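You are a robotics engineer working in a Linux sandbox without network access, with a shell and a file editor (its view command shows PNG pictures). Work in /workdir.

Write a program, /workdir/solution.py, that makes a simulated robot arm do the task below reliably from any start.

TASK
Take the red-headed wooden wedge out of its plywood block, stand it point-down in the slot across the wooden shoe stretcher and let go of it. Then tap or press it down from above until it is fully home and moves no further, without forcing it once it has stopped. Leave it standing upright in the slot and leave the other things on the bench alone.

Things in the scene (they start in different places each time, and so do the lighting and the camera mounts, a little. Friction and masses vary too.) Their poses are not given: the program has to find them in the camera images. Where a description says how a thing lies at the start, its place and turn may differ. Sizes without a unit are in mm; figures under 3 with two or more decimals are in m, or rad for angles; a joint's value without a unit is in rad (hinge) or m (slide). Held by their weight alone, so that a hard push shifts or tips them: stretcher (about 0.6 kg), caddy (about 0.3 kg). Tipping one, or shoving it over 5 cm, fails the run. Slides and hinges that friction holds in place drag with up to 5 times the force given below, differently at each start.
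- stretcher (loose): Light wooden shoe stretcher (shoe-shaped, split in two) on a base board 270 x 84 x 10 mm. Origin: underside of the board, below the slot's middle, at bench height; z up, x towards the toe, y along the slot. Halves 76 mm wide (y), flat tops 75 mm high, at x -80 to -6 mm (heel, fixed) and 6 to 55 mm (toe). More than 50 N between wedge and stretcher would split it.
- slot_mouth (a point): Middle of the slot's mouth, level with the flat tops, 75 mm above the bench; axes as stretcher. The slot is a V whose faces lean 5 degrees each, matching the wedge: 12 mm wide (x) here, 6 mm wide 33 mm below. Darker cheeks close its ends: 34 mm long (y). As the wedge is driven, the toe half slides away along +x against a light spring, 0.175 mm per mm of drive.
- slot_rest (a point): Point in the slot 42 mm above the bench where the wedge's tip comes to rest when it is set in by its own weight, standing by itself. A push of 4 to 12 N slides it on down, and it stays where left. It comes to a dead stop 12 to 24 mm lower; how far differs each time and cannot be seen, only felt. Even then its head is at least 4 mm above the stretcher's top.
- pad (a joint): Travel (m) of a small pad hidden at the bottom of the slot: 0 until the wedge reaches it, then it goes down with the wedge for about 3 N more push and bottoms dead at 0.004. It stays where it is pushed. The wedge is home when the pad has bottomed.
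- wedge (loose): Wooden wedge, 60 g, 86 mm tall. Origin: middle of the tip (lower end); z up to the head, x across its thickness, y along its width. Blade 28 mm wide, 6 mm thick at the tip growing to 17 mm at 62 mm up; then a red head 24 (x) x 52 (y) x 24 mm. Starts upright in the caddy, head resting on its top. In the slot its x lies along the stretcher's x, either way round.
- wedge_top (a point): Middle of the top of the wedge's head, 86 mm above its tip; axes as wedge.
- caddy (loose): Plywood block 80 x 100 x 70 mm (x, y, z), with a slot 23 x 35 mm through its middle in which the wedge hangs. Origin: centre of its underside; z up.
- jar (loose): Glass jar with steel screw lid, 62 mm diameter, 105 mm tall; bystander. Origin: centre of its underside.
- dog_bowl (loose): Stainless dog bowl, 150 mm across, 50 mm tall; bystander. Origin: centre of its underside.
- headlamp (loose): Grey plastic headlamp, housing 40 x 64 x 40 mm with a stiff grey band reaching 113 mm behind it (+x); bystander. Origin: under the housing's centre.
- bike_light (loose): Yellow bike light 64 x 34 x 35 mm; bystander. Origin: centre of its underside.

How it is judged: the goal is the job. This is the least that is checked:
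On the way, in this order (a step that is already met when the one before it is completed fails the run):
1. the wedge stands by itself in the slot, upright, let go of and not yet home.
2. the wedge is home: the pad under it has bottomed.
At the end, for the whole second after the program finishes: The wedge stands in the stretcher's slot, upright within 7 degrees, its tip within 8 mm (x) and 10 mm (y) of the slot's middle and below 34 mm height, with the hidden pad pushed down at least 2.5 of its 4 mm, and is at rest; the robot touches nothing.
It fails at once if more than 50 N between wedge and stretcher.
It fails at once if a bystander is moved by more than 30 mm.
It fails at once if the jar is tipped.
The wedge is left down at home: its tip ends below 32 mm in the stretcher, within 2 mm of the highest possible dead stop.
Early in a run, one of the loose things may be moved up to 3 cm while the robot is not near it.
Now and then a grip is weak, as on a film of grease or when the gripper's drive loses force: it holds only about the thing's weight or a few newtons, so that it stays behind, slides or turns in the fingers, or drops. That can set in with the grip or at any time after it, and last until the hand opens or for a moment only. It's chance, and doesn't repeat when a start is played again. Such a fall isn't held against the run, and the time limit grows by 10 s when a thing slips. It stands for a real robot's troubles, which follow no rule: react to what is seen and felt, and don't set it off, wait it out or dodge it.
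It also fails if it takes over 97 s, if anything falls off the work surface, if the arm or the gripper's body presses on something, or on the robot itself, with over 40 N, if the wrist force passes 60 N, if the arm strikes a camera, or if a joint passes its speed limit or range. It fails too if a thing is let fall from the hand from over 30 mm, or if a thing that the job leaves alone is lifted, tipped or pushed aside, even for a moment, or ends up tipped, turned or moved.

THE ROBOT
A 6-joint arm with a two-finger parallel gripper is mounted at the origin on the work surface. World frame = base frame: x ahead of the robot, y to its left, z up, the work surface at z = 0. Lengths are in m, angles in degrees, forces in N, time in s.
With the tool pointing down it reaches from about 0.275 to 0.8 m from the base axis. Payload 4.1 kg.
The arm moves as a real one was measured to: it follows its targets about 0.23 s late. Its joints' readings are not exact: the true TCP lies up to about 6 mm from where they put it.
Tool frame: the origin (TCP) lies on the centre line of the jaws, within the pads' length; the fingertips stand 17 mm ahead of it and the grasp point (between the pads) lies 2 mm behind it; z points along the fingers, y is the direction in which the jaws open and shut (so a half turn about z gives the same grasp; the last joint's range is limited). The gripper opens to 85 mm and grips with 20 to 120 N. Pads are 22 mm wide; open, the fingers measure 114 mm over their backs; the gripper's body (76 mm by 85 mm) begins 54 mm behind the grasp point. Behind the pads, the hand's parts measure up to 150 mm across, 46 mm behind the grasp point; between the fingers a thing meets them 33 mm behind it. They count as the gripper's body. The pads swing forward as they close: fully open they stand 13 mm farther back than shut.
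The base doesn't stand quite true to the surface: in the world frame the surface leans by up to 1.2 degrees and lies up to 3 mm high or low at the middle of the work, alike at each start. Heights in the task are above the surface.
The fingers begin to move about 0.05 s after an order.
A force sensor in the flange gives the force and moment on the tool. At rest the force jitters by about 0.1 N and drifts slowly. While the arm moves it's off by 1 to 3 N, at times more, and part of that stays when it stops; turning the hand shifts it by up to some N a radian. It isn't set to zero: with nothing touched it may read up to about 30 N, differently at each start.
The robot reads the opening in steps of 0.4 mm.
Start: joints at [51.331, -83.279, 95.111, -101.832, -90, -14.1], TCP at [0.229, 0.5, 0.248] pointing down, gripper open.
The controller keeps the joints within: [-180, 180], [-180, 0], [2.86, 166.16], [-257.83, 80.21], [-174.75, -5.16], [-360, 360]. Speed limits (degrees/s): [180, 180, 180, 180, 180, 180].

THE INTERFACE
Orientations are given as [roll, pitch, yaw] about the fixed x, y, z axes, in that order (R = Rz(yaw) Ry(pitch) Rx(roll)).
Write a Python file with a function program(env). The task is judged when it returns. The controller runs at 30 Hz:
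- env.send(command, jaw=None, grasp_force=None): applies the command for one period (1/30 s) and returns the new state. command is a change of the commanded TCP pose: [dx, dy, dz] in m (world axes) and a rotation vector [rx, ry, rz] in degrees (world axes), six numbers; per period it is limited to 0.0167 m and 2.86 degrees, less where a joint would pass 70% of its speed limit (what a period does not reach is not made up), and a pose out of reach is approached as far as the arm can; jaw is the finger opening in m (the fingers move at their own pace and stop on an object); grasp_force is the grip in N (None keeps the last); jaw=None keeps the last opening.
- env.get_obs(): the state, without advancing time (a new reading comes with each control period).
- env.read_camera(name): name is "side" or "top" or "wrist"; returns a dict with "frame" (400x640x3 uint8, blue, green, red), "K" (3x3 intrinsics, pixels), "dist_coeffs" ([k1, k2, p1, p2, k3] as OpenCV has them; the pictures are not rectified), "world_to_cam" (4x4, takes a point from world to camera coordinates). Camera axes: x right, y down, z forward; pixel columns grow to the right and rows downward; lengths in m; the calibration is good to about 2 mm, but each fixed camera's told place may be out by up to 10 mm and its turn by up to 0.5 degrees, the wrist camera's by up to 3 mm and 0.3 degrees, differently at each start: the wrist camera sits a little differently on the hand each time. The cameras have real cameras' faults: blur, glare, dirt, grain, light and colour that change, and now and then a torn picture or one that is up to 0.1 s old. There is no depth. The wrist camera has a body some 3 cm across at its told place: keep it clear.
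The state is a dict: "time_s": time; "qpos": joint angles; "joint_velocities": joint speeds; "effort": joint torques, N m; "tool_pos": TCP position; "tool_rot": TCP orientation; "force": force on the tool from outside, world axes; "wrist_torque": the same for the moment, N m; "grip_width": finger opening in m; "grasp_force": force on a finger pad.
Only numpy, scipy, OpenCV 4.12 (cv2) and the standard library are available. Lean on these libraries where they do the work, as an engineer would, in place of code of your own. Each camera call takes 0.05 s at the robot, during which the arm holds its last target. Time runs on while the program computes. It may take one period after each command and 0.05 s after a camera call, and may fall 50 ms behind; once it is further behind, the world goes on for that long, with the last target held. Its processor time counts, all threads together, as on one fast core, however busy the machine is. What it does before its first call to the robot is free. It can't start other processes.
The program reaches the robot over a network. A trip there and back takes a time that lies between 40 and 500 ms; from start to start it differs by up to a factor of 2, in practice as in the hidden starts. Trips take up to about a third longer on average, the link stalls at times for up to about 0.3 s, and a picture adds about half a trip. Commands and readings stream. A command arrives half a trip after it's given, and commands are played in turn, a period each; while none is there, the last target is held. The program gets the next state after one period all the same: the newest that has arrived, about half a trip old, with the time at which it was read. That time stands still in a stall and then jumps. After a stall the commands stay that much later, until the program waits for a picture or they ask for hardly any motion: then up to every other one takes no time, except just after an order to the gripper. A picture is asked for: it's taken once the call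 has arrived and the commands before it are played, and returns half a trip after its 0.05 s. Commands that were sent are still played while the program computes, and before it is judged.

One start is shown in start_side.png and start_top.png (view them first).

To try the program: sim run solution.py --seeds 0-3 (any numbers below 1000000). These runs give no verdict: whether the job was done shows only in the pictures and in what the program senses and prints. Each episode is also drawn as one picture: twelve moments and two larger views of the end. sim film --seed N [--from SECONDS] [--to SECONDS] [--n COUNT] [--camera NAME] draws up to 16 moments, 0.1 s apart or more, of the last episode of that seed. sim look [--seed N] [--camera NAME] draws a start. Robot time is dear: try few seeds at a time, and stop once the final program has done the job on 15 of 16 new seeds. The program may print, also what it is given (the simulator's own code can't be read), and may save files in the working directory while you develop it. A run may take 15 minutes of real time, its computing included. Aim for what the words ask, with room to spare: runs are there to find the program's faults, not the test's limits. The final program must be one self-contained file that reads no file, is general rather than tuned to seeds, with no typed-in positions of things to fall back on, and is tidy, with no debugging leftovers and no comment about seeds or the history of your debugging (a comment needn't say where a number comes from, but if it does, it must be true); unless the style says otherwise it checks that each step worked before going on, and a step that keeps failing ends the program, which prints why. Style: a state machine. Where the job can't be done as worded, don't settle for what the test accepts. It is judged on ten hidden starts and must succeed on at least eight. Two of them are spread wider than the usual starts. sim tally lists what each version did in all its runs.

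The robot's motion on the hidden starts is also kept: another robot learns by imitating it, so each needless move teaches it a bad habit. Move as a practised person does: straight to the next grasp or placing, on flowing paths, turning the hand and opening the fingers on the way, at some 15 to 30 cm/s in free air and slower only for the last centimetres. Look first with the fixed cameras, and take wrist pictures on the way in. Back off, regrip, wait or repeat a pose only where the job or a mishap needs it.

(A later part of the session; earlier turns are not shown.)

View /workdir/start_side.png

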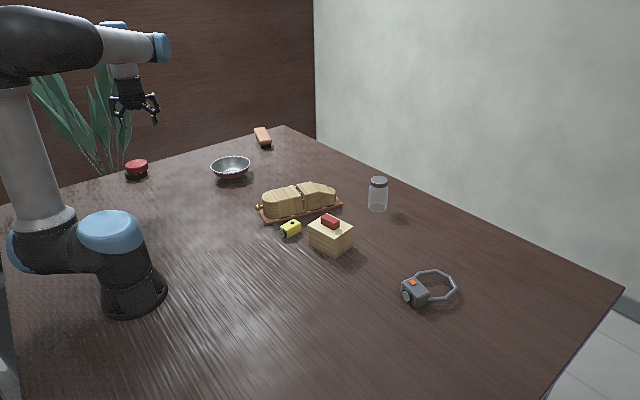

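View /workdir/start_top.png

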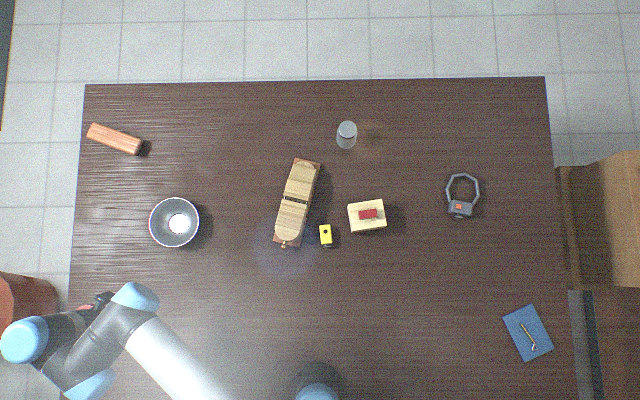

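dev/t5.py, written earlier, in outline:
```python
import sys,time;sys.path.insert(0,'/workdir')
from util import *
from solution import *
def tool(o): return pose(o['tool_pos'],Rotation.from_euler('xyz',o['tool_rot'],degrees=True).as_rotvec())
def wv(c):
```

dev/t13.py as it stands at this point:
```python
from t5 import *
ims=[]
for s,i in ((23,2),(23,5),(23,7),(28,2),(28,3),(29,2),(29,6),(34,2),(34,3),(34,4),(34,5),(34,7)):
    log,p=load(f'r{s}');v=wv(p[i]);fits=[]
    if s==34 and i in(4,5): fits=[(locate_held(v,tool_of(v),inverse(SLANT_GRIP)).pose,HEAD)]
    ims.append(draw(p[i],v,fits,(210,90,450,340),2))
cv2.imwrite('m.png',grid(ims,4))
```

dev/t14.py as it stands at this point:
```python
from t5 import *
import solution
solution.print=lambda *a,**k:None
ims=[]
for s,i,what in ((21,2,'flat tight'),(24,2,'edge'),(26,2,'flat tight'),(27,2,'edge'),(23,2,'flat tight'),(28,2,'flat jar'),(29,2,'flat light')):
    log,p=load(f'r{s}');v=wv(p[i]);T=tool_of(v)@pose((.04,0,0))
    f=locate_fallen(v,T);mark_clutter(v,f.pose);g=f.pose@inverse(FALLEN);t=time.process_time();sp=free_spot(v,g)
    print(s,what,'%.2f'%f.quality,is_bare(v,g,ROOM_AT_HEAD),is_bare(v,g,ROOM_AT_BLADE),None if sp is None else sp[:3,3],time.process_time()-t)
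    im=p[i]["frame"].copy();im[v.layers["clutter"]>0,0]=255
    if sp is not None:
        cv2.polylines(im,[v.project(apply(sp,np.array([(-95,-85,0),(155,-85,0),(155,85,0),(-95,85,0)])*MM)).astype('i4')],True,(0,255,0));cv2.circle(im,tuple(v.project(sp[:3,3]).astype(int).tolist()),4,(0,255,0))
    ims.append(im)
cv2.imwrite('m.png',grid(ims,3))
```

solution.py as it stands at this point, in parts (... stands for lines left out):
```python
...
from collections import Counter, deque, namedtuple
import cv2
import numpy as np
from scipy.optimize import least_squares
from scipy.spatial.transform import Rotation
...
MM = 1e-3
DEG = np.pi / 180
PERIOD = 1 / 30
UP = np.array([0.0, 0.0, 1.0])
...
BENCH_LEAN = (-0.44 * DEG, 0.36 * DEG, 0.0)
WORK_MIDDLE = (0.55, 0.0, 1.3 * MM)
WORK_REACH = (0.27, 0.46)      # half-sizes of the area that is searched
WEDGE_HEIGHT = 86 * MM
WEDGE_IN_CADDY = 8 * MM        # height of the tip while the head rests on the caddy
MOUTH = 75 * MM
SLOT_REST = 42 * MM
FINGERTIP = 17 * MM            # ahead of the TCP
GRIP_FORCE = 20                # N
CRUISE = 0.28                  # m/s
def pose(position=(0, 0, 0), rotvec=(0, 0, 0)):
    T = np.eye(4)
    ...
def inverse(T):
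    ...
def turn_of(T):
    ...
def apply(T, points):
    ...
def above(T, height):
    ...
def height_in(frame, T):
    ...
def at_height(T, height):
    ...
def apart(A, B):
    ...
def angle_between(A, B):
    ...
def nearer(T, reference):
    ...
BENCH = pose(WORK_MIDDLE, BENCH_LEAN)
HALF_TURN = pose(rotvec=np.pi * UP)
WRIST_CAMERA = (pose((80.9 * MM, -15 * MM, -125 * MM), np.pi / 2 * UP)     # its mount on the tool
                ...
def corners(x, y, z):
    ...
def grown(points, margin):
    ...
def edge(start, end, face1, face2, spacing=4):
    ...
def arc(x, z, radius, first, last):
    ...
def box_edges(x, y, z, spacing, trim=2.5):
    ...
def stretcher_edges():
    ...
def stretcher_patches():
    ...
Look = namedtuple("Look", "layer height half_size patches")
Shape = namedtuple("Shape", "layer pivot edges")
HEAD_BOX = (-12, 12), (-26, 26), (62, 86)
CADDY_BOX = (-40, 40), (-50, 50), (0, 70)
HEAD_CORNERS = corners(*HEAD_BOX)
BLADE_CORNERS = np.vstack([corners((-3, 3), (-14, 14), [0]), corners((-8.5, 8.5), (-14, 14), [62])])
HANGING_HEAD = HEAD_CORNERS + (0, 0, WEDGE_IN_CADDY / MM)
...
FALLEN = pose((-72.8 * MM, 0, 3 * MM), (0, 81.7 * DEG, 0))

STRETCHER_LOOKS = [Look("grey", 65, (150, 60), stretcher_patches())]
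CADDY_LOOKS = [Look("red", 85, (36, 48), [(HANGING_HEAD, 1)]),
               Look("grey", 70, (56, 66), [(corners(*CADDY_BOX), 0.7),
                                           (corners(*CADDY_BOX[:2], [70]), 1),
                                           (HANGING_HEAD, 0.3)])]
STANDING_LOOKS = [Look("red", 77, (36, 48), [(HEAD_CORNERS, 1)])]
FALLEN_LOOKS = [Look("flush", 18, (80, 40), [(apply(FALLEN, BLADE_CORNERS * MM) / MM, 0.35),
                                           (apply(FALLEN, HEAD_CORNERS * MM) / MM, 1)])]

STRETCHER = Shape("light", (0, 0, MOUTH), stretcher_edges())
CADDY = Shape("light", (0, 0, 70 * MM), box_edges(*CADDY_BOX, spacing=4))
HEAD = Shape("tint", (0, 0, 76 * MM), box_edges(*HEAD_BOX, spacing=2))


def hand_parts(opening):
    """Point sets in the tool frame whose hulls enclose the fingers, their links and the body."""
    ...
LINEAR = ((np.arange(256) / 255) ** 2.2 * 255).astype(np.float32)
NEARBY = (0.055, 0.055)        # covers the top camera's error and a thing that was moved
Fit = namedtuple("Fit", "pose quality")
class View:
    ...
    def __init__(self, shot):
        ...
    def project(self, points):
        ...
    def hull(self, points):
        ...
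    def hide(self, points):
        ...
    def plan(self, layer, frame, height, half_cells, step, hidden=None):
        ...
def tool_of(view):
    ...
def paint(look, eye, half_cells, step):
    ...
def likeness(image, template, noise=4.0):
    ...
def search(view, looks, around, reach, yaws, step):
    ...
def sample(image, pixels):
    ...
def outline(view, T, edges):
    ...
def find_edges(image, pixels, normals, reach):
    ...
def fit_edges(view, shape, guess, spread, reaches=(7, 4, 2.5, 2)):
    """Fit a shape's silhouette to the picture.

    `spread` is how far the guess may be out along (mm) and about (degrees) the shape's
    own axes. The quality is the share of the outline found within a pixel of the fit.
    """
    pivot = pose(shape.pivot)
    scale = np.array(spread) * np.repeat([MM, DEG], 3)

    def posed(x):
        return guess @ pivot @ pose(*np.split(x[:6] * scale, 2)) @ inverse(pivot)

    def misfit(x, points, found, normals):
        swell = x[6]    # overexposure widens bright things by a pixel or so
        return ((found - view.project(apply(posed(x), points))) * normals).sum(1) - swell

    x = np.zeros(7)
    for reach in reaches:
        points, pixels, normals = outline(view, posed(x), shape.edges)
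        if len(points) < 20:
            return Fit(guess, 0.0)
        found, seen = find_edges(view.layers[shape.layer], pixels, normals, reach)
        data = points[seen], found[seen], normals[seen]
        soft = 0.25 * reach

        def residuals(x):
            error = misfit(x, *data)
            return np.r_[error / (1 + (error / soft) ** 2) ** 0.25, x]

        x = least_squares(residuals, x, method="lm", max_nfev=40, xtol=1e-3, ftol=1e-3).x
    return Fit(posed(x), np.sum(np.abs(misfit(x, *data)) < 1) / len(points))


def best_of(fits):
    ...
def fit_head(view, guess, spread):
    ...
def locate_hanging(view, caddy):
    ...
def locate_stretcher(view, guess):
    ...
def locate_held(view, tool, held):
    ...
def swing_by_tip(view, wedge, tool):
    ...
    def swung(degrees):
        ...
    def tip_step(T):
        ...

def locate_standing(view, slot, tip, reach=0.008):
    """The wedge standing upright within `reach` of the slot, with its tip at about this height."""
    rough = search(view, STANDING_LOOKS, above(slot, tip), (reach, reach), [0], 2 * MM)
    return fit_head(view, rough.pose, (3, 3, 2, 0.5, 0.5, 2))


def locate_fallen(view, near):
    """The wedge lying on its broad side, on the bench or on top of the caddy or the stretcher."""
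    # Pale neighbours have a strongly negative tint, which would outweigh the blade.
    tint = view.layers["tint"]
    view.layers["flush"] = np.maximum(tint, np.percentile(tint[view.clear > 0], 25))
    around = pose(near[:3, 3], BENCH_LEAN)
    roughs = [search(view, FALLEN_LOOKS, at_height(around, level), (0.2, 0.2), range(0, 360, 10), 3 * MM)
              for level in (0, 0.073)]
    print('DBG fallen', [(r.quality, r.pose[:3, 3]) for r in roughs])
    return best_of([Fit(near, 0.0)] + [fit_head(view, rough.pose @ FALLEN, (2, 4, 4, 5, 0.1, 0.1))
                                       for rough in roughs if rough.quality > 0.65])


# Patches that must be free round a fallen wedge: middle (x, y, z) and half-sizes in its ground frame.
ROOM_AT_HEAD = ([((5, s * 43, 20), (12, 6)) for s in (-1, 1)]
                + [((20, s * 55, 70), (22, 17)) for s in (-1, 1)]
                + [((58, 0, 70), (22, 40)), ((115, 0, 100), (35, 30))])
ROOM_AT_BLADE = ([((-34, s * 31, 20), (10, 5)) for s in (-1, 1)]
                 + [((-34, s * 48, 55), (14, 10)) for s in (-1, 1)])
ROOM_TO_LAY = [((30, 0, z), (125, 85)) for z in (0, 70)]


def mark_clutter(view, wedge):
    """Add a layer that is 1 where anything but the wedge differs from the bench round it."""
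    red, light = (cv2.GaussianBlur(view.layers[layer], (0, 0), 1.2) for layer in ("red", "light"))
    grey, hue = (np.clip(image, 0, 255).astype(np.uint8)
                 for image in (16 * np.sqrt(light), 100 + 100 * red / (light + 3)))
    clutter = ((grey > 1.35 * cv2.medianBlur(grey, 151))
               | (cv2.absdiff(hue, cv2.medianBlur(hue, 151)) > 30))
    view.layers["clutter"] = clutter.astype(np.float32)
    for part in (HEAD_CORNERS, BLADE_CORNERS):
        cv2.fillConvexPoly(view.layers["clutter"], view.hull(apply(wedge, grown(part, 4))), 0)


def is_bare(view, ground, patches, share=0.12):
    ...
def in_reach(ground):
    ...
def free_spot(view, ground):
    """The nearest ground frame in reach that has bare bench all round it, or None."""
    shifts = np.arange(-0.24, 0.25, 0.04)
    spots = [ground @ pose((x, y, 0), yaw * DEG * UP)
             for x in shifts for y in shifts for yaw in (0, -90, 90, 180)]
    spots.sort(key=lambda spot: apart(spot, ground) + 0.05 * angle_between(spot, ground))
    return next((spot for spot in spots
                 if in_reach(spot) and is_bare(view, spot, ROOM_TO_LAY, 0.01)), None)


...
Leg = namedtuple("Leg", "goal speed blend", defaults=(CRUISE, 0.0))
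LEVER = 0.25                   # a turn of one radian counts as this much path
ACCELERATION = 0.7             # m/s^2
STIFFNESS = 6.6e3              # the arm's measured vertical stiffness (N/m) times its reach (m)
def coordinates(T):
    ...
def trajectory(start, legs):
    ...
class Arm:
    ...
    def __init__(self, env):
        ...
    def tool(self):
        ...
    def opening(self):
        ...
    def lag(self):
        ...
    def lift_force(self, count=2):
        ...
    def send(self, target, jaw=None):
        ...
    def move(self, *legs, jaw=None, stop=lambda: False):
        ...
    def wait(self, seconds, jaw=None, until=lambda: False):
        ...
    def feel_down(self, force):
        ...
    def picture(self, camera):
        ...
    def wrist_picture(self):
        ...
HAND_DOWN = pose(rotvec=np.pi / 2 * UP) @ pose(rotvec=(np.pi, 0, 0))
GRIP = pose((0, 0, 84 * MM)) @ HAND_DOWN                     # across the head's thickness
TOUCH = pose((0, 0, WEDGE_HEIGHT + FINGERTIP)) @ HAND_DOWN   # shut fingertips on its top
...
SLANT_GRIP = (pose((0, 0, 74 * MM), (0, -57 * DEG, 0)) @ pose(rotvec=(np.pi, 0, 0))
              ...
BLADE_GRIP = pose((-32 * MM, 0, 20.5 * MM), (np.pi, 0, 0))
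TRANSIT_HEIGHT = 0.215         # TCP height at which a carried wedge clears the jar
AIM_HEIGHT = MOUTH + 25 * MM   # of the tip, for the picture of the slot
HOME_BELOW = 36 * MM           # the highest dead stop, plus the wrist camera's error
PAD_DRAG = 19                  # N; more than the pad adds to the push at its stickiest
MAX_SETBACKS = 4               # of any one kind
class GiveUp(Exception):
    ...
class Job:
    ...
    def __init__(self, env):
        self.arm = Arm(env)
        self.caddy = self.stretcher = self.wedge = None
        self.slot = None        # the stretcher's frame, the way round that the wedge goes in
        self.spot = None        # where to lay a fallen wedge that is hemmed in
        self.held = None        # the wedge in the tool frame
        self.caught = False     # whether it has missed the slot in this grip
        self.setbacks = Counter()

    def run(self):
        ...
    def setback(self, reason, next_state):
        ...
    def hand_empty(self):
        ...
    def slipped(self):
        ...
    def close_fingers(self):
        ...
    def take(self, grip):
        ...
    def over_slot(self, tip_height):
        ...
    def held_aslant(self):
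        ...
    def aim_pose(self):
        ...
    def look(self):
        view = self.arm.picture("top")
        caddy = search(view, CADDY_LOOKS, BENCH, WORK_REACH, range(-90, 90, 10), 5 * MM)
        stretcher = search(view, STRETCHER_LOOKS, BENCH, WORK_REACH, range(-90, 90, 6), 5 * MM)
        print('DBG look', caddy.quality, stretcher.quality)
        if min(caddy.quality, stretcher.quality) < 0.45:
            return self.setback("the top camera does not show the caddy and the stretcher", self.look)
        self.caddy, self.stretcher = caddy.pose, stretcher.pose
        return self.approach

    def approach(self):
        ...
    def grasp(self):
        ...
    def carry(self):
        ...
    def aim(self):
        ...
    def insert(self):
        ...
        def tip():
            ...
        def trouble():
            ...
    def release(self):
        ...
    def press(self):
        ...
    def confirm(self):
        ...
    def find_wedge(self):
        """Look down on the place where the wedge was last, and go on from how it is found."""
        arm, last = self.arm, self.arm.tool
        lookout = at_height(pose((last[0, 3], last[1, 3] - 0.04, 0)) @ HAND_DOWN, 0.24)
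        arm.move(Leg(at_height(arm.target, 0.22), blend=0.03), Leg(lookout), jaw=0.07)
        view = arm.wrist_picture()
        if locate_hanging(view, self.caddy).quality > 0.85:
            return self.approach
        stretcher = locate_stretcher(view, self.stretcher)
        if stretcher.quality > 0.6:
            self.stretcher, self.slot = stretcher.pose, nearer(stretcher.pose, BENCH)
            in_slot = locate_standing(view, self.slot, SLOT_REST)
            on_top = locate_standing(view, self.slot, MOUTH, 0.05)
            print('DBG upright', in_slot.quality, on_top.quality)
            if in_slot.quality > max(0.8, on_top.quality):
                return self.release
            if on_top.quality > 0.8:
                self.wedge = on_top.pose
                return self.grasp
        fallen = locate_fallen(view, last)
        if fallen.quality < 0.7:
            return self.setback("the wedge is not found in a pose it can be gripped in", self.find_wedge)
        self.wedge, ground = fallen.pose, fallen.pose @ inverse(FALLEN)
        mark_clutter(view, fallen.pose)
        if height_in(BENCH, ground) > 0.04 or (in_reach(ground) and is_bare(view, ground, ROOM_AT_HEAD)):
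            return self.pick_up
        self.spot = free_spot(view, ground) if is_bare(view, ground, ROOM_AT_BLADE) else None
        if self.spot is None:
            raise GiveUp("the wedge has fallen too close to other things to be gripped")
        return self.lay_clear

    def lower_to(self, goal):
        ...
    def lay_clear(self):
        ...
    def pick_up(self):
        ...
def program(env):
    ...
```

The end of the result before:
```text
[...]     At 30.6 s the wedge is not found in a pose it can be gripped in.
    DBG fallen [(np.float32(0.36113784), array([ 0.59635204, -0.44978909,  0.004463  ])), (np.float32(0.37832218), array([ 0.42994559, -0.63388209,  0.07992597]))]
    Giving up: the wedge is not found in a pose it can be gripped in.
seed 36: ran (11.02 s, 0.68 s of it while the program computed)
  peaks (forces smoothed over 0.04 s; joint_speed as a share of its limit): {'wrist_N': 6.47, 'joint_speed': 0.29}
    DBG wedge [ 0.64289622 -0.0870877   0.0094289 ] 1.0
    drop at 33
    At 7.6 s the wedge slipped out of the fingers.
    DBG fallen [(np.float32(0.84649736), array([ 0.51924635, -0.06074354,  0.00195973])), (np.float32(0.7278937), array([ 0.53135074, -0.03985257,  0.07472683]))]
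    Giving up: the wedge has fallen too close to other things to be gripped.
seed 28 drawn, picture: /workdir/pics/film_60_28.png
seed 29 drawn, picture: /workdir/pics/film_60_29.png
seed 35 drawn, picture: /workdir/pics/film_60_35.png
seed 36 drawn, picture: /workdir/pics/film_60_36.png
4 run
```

```bash
cd /workdir/dev; cat > t13.py <<'E'
from t5 import *
import solution
solution.print=lambda *a,**k:None
ims=[]
for s,i in ((28,2),(29,2),(36,2),(35,2),(35,3),(35,4)):
    log,p=load(f'r{s}');v=wv(p[i]);f=locate_fallen(v,tool_of(v)@pose((.04,0,0)));g=f.pose@inverse(FALLEN);mark_clutter(v,f.pose)
    c=dict(p[i]);c['frame']=c['frame'].copy();c['frame'][v.layers['clutter']>0,0]=255
    im=draw(c,v,[(f.pose,HEAD)],(0,0,640,400),3)
    for m,h in ROOM_AT_BLADE:
        q=np.array([(m[0]+a*h[0],m[1]+b*h[1],m[2]) for a,b in ((-1,-1),(1,-1),(1,1),(-1,1))])*MM
        cv2.polylines(im,[(v.project(apply(g,q))*3).astype('i4')],True,(0,255,255))
    ims.append(im[210:810,660:1320]);print(s,f.quality,is_bare(v,g,ROOM_AT_BLADE),free_spot(v,g) is not None)
cv2.imwrite('m.png',grid(ims,3))
log,p=load('r35')
for c,j,o in log[p[2]['i']:p[3]['i']:8]: print(round(o['time_s'],1),(o['tool_pos']*1e3).round(1),round(o['grip_width']*1e3),o['force'].round(1),j)
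E
python3 t13.py
```

View /workdir/dev/m.png

```text
28 0.0 False True
29 0.8536585365853658 False False
36 1.0 True False
35 0.7439024390243902 True True
35 0.9146341463414634 True True
35 0.0 False True
10.4 [478.  -84.4 242.4] 70 [-2.5 -0.1 -0.9] 0.044
10.7 [478.  -84.4 242.4] 70 [-2.6 -0.1 -1. ] None
10.9 [477.6 -84.8 242.1] 49 [-2.1  0.6 -1.5] None
11.2 [469.1 -92.4 236.5] 44 [-1.8  1.  -1. ] None
11.5 [ 450.2 -109.5  224. ] 44 [-2.  -1.1 -1. ] None
11.8 [ 431.6 -126.1  210.2] 44 [-4.7  0.1 -0.8] None
12.0 [ 421.9 -135.2  183. ] 44 [-3.1 -0.4 -1.3] None
12.3 [ 418.9 -137.7  146.6] 44 [-4.4  0.2 -1.2] None
12.6 [ 418.4 -138.1  127. ] 44 [-3.3 -0.9 -0.5] None
12.8 [ 418.3 -138.4   98.6] 44 [-4.1  0.4  0. ] None
13.1 [ 418.  -138.5   69.8] 44 [-4.  -0.9 -1.4] None
13.4 [ 417.8 -138.6   53. ] 44 [-4.1 -0.4 -1.2] None
13.6 [ 417.7 -138.6   43. ] 44 [-3.9  0.1 -1.1] None
13.8 [ 417.6 -138.6   37.2] 44 [-4.2 -0.2 -0.7] None
14.2 [ 417.6 -138.6   36.1] 44 [-3.7 -0.3 -0.8] None
14.4 [ 417.6 -138.6   35.4] 44 [-4.1 -0.5 -0.8] None
14.7 [ 417.6 -138.7   34.3] 44 [-4.1 -0.2 -0.6] None
14.9 [ 417.6 -138.6   34. ] 44 [-3.8 -0.3 -0.7] None
15.2 [ 417.6 -138.7   33.3] 44 [-3.8 -0.4 -0.7] None
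15.5 [ 417.6 -138.7   32.3] 44 [-3.8 -0.3 -0.6] None
15.8 [ 417.6 -138.7   31.6] 44 [-3.9 -0.2 -0.7] None
16.0 [ 417.5 -138.7   30.6] 44 [-4.  -0.5 -0.5] None
16.3 [ 417.6 -138.7   29.9] 44 [-4.4 -0.  -0.8] None
16.6 [ 417.5 -138.7   29. ] 44 [-4.2  0.  -0.8] None
16.8 [ 417.6 -138.7   28.1] 44 [-3.9  0.1 -0.5] None
17.1 [ 417.5 -138.7   27.3] 44 [-3.9 -0.2 -1. ] None
17.3 [ 417.5 -138.7   26.6] 44 [-3.8 -0.4 -1. ] None
17.6 [ 417.5 -138.7   25.7] 44 [-3.5 -0.6 -1. ] None
17.9 [ 417.5 -138.7   24.7] 44 [-3.8  0.2 -0.6] None
18.1 [ 417.5 -138.7   24.3] 44 [-3.8 -0.  -0.4] None
18.4 [ 417.5 -138.7   24.3] 15 [-3.9  0.1 -0.6] None
18.7 [ 417.5 -138.7   24.3] 0 [-4.   0.1 -0.4] None
18.9 [ 417.5 -138.7   24.5] 8 [-3.9  0.  -0.9] None
19.2 [ 417.8 -138.7   44.9] 57 [-4.5  0.1 -2.2] None
19.5 [ 419.  -138.9   96.8] 70 [-3.7 -1.2 -1.4] None
19.8 [ 419.8 -138.7  165.6] 70 [-3.7  0.9  0.2] None
20.0 [ 419.4 -140.4  211.3] 70 [-4.2  0.3 -0.8] None
20.3 [ 419.  -149.6  227.8] 70 [-3.5  0.2 -0.3] None
20.5 [ 419.1 -163.1  236.2] 70 [-3.6 -0.3 -1.5] None
```

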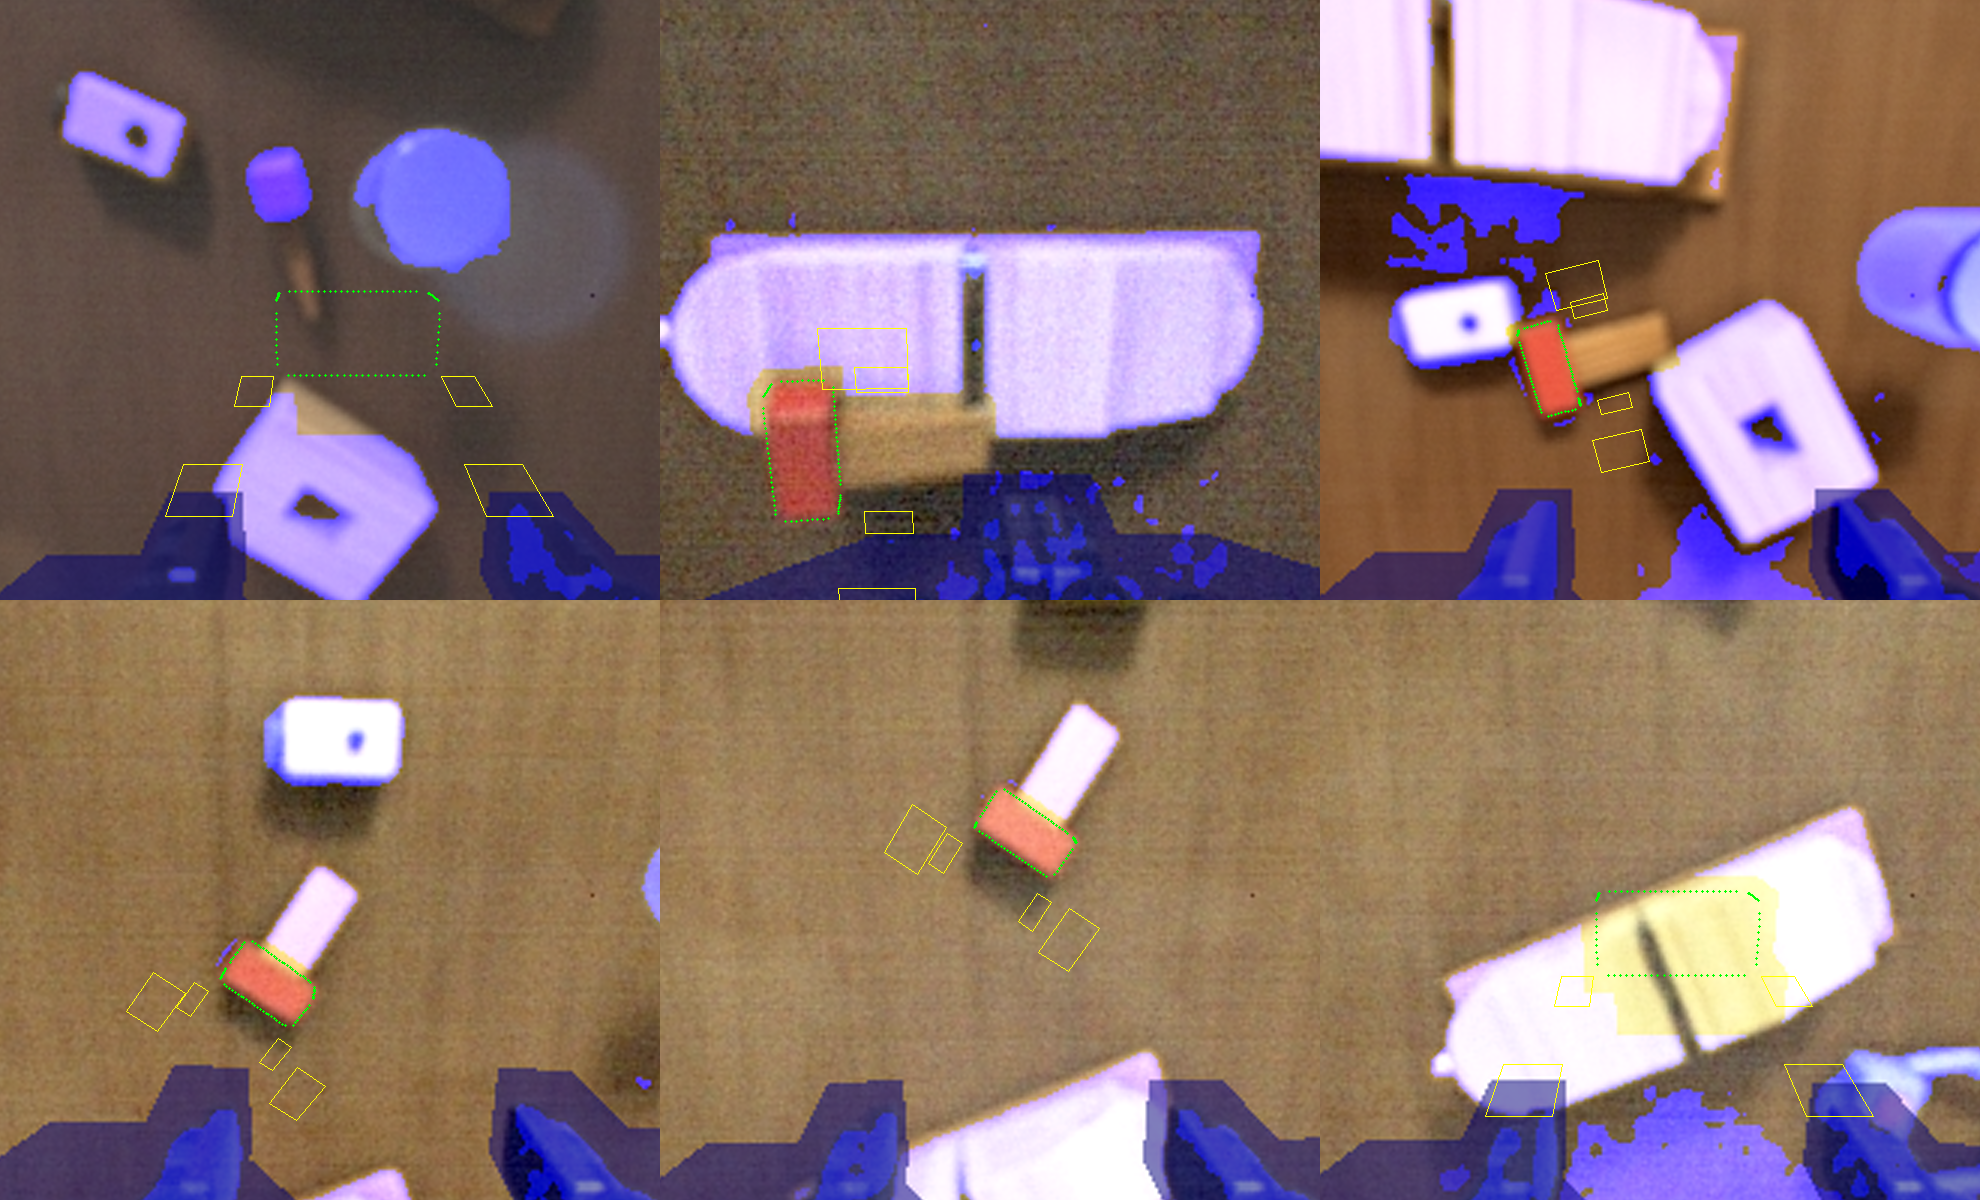

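```bash
cd /workdir; python3 - <<'E'
s=open('solution.py').read()
def rep(a,b,n=1):
    global s
    assert a in s,a
    s=s.replace(a,b,n)
def between(a,b,new):
    global s
    i=s.index(a);j=s.index(b,i) if b else len(s)
    s=s[:i]+new+s[j:]
rep("    return Fit(posed(x), np.sum(np.abs(misfit","    x[6] = np.clip(x[6], -1.2, 1.2)     # more than this is a wrong size, not swell\n    return Fit(posed(x), np.sum(np.abs(misfit")
between('def locate_fallen','# Patches','''def locate_fallen(view, near):
    """The wedge lying on its broad side, on the bench or on top of the caddy or the stretcher."""
    fits = [Fit(near, 0.0)]
    for level in (0, 0.073):
        around = at_height(pose(near[:3, 3], BENCH_LEAN), level)
        head = search(view, FALLEN_HEAD_LOOKS, around, (0.2, 0.2), range(0, 180, 10), 3 * MM)
        if head.quality > 0.65:
            ground = max(head.pose, head.pose @ HALF_TURN, key=lambda T: blade_contrast(view, T))
            fits.append(fit_head(view, ground @ FALLEN, (2, 4, 4, 5, 0.1, 0.1)))
            print('DBG fallen', head.quality, fits[-1].quality, blade_contrast(view, head.pose), blade_contrast(view, head.pose @ HALF_TURN))
    return best_of(fits)


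def blade_contrast(view, ground):
    """How much the place of a fallen wedge's blade differs from both of its flanks."""
    left, blade, right = (np.array([np.median(view.plan(layer, ground @ pose((-0.042, y, 0)), 0.01,
                                                        (10, 2), 2 * MM)) for layer in ("grey", "tint")])
                          for y in (-0.024, 0, 0.024))
    return min(np.linalg.norm(blade - left), np.linalg.norm(blade - right))


''')
between('FALLEN_LOOKS =','STRETCHER = Shape','''FALLEN_HEAD_LOOKS = [Look("tint", 18, (27, 42), [(apply(FALLEN, HEAD_CORNERS * MM) / MM, 1)])]

''')
rep('''def mark_clutter(view, wedge):
    """Add a layer that is 1 where anything but the wedge differs from the bench round it."""''','''def mark_clutter(view, wedge):
    """Add a layer that is 1 where anything but this wedge differs from the bench round it."""''')
rep("        self.caddy, self.stretcher = caddy.pose, stretcher.pose\n","        self.overview, self.caddy, self.stretcher = view, caddy.pose, stretcher.pose\n")
rep("        self.caddy = self.stretcher = self.wedge = None\n","        self.overview = None    # the top camera's picture of the start\n        self.caddy = self.stretcher = self.wedge = None\n")
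rep("        self.spot = free_spot(view, ground) if","        mark_clutter(self.overview, fallen.pose)\n        self.spot = free_spot(self.overview, ground) if")
rep("shifts = np.arange(-0.24, 0.25, 0.04)","shifts = np.arange(-0.3, 0.31, 0.05)")
open('solution.py','w').write(s)
E
cd dev; cat > t14.py <<'E'
from t5 import *
ims=[]
for s,i in ((21,2),(24,2),(25,2),(26,2),(27,2),(23,2),(28,2),(29,3),(34,3),(35,2),(35,3),(36,2),(22,5)):
    log,p=load(f'r{s}');v=wv(p[i]);T=tool_of(v)@pose((.04,0,0));top=View(p[0])
    f=locate_fallen(v,T);g=f.pose@inverse(FALLEN);mark_clutter(v,f.pose);mark_clutter(top,f.pose);sp=free_spot(top,g) if f.quality>.6 else None
    S=locate_stretcher(v,search(top,STRETCHER_LOOKS,BENCH,WORK_REACH,range(-90,90,6),.005).pose)
    print('==',s,'q %.2f z %.3f'%(f.quality,g[2,3]),is_bare(v,g,ROOM_AT_HEAD),is_bare(v,g,ROOM_AT_BLADE),None if sp is None else sp[:3,3],'S %.2f in %.2f on %.2f'%(S.quality,locate_standing(v,S.pose,SLOT_REST).quality,locate_standing(v,S.pose,MOUTH,.05).quality))
    im=p[i]['frame'].copy();cv2.line(im,*[tuple(q) for q in v.project(apply(f.pose,[(0,0,0),(0,0,.086)])).astype(int).tolist()],(0,255,0))
    t=p[0]['frame'].copy();t[top.layers['clutter']>0,0]=255
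    if sp is not None: cv2.polylines(t,[top.project(apply(sp,np.array([(-95,-85,0),(155,-85,0),(155,85,0),(-95,85,0)])*MM)).astype('i4')],True,(0,255,0))
    ims.append(np.hstack([im[60:320,220:420],t[80:340,120:520]]))
cv2.imwrite('m.png',grid(ims,3))
E
python3 t14.py
```

View /workdir/dev/m.png

```text
DBG fallen 0.8904297 0.9512195121951219 66.76013 0.2547021
DBG fallen 0.73280406 0.6951219512195121 39.227764 0.36449724
== 21 q 0.95 z 0.001 False False [ 0.6   -0.091  0.002] S 0.99 in 0.00 on 0.00
DBG fallen 0.75135165 0.6585365853658537 0.38985014 0.23344573
== 24 q 0.66 z -0.000 False False [ 0.692  0.216 -0.001] S 0.43 in 0.00 on 0.00
DBG fallen 0.7185566 0.8048780487804879 1.6631955 3.9079475
DBG fallen 0.8611005 0.6585365853658537 16.1358 1.6216446
== 25 q 0.80 z 0.001 False False [ 0.584 -0.102  0.003] S 0.72 in 0.00 on 0.47
DBG fallen 0.75452524 0.975609756097561 2.2331583 38.77837
== 26 q 0.98 z 0.001 False False [ 0.434 -0.107  0.002] S 1.00 in 0.00 on 0.00
DBG fallen 0.7962753 0.6707317073170732 0.9494155 0.6174914
DBG fallen 0.6747232 0.5365853658536586 39.10891 8.362361
== 27 q 0.67 z 0.001 False False [ 0.56   0.215 -0.001] S 0.92 in 0.00 on 0.00
DBG fallen 0.90515405 0.9634146341463414 69.495636 51.183125
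DBG fallen 0.7348797 0.47560975609756095 12.065559 5.6933503
== 23 q 0.96 z 0.000 False True [ 0.424  0.14  -0.001] S 0.82 in 0.00 on 0.00
DBG fallen 0.66141516 0.6219512195121951 15.381914 9.19776
== 28 q 0.62 z 0.002 False False [ 0.325 -0.117  0.003] S 0.57 in 0.00 on 0.00
DBG fallen 0.8962948 0.7926829268292683 4.5702143 32.6065
DBG fallen 0.8035259 0.6219512195121951 3.1827948 27.987122
== 29 q 0.79 z 0.001 False False [0.579 0.081 0.001] S 0.99 in 0.00 on 0.37
DBG fallen 0.7848424 0.7439024390243902 27.955408 7.0447807
DBG fallen 0.86090994 0.7073170731707317 65.460884 35.631332
== 34 q 0.74 z 0.002 False False [ 0.43   0.111 -0.001] S 0.81 in 0.00 on 0.00
DBG fallen 0.9151522 0.975609756097561 1.8326147 133.18492
DBG fallen 0.8007575 0.6585365853658537 7.700765 128.10161
== 35 q 0.98 z 0.003 False True [ 0.394 -0.084  0.002] S 0.00 in 0.00 on 0.00
DBG fallen 0.8624221 0.8658536585365854 3.2244904 130.46251
DBG fallen 0.73694557 0.3048780487804878 4.712355 124.38861
== 35 q 0.87 z 0.003 True True [ 0.393 -0.083  0.003] S 0.90 in 0.80 on 0.94
DBG fallen 0.82730716 1.0 48.73005 81.19858
DBG fallen 0.75026506 0.8658536585365854 48.069233 61.75398
== 36 q 1.00 z 0.002 False True [ 0.496 -0.171  0.002] S 0.86 in 0.00 on 0.00
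DBG fallen 0.6519032 0.17073170731707318 2.5262022 10.760317
DBG fallen 0.826094 0.7926829268292683 2.5061016 8.384869
== 22 q 0.79 z 0.076 False False [0.737 0.127 0.072] S 0.95 in 0.00 on 0.91
```

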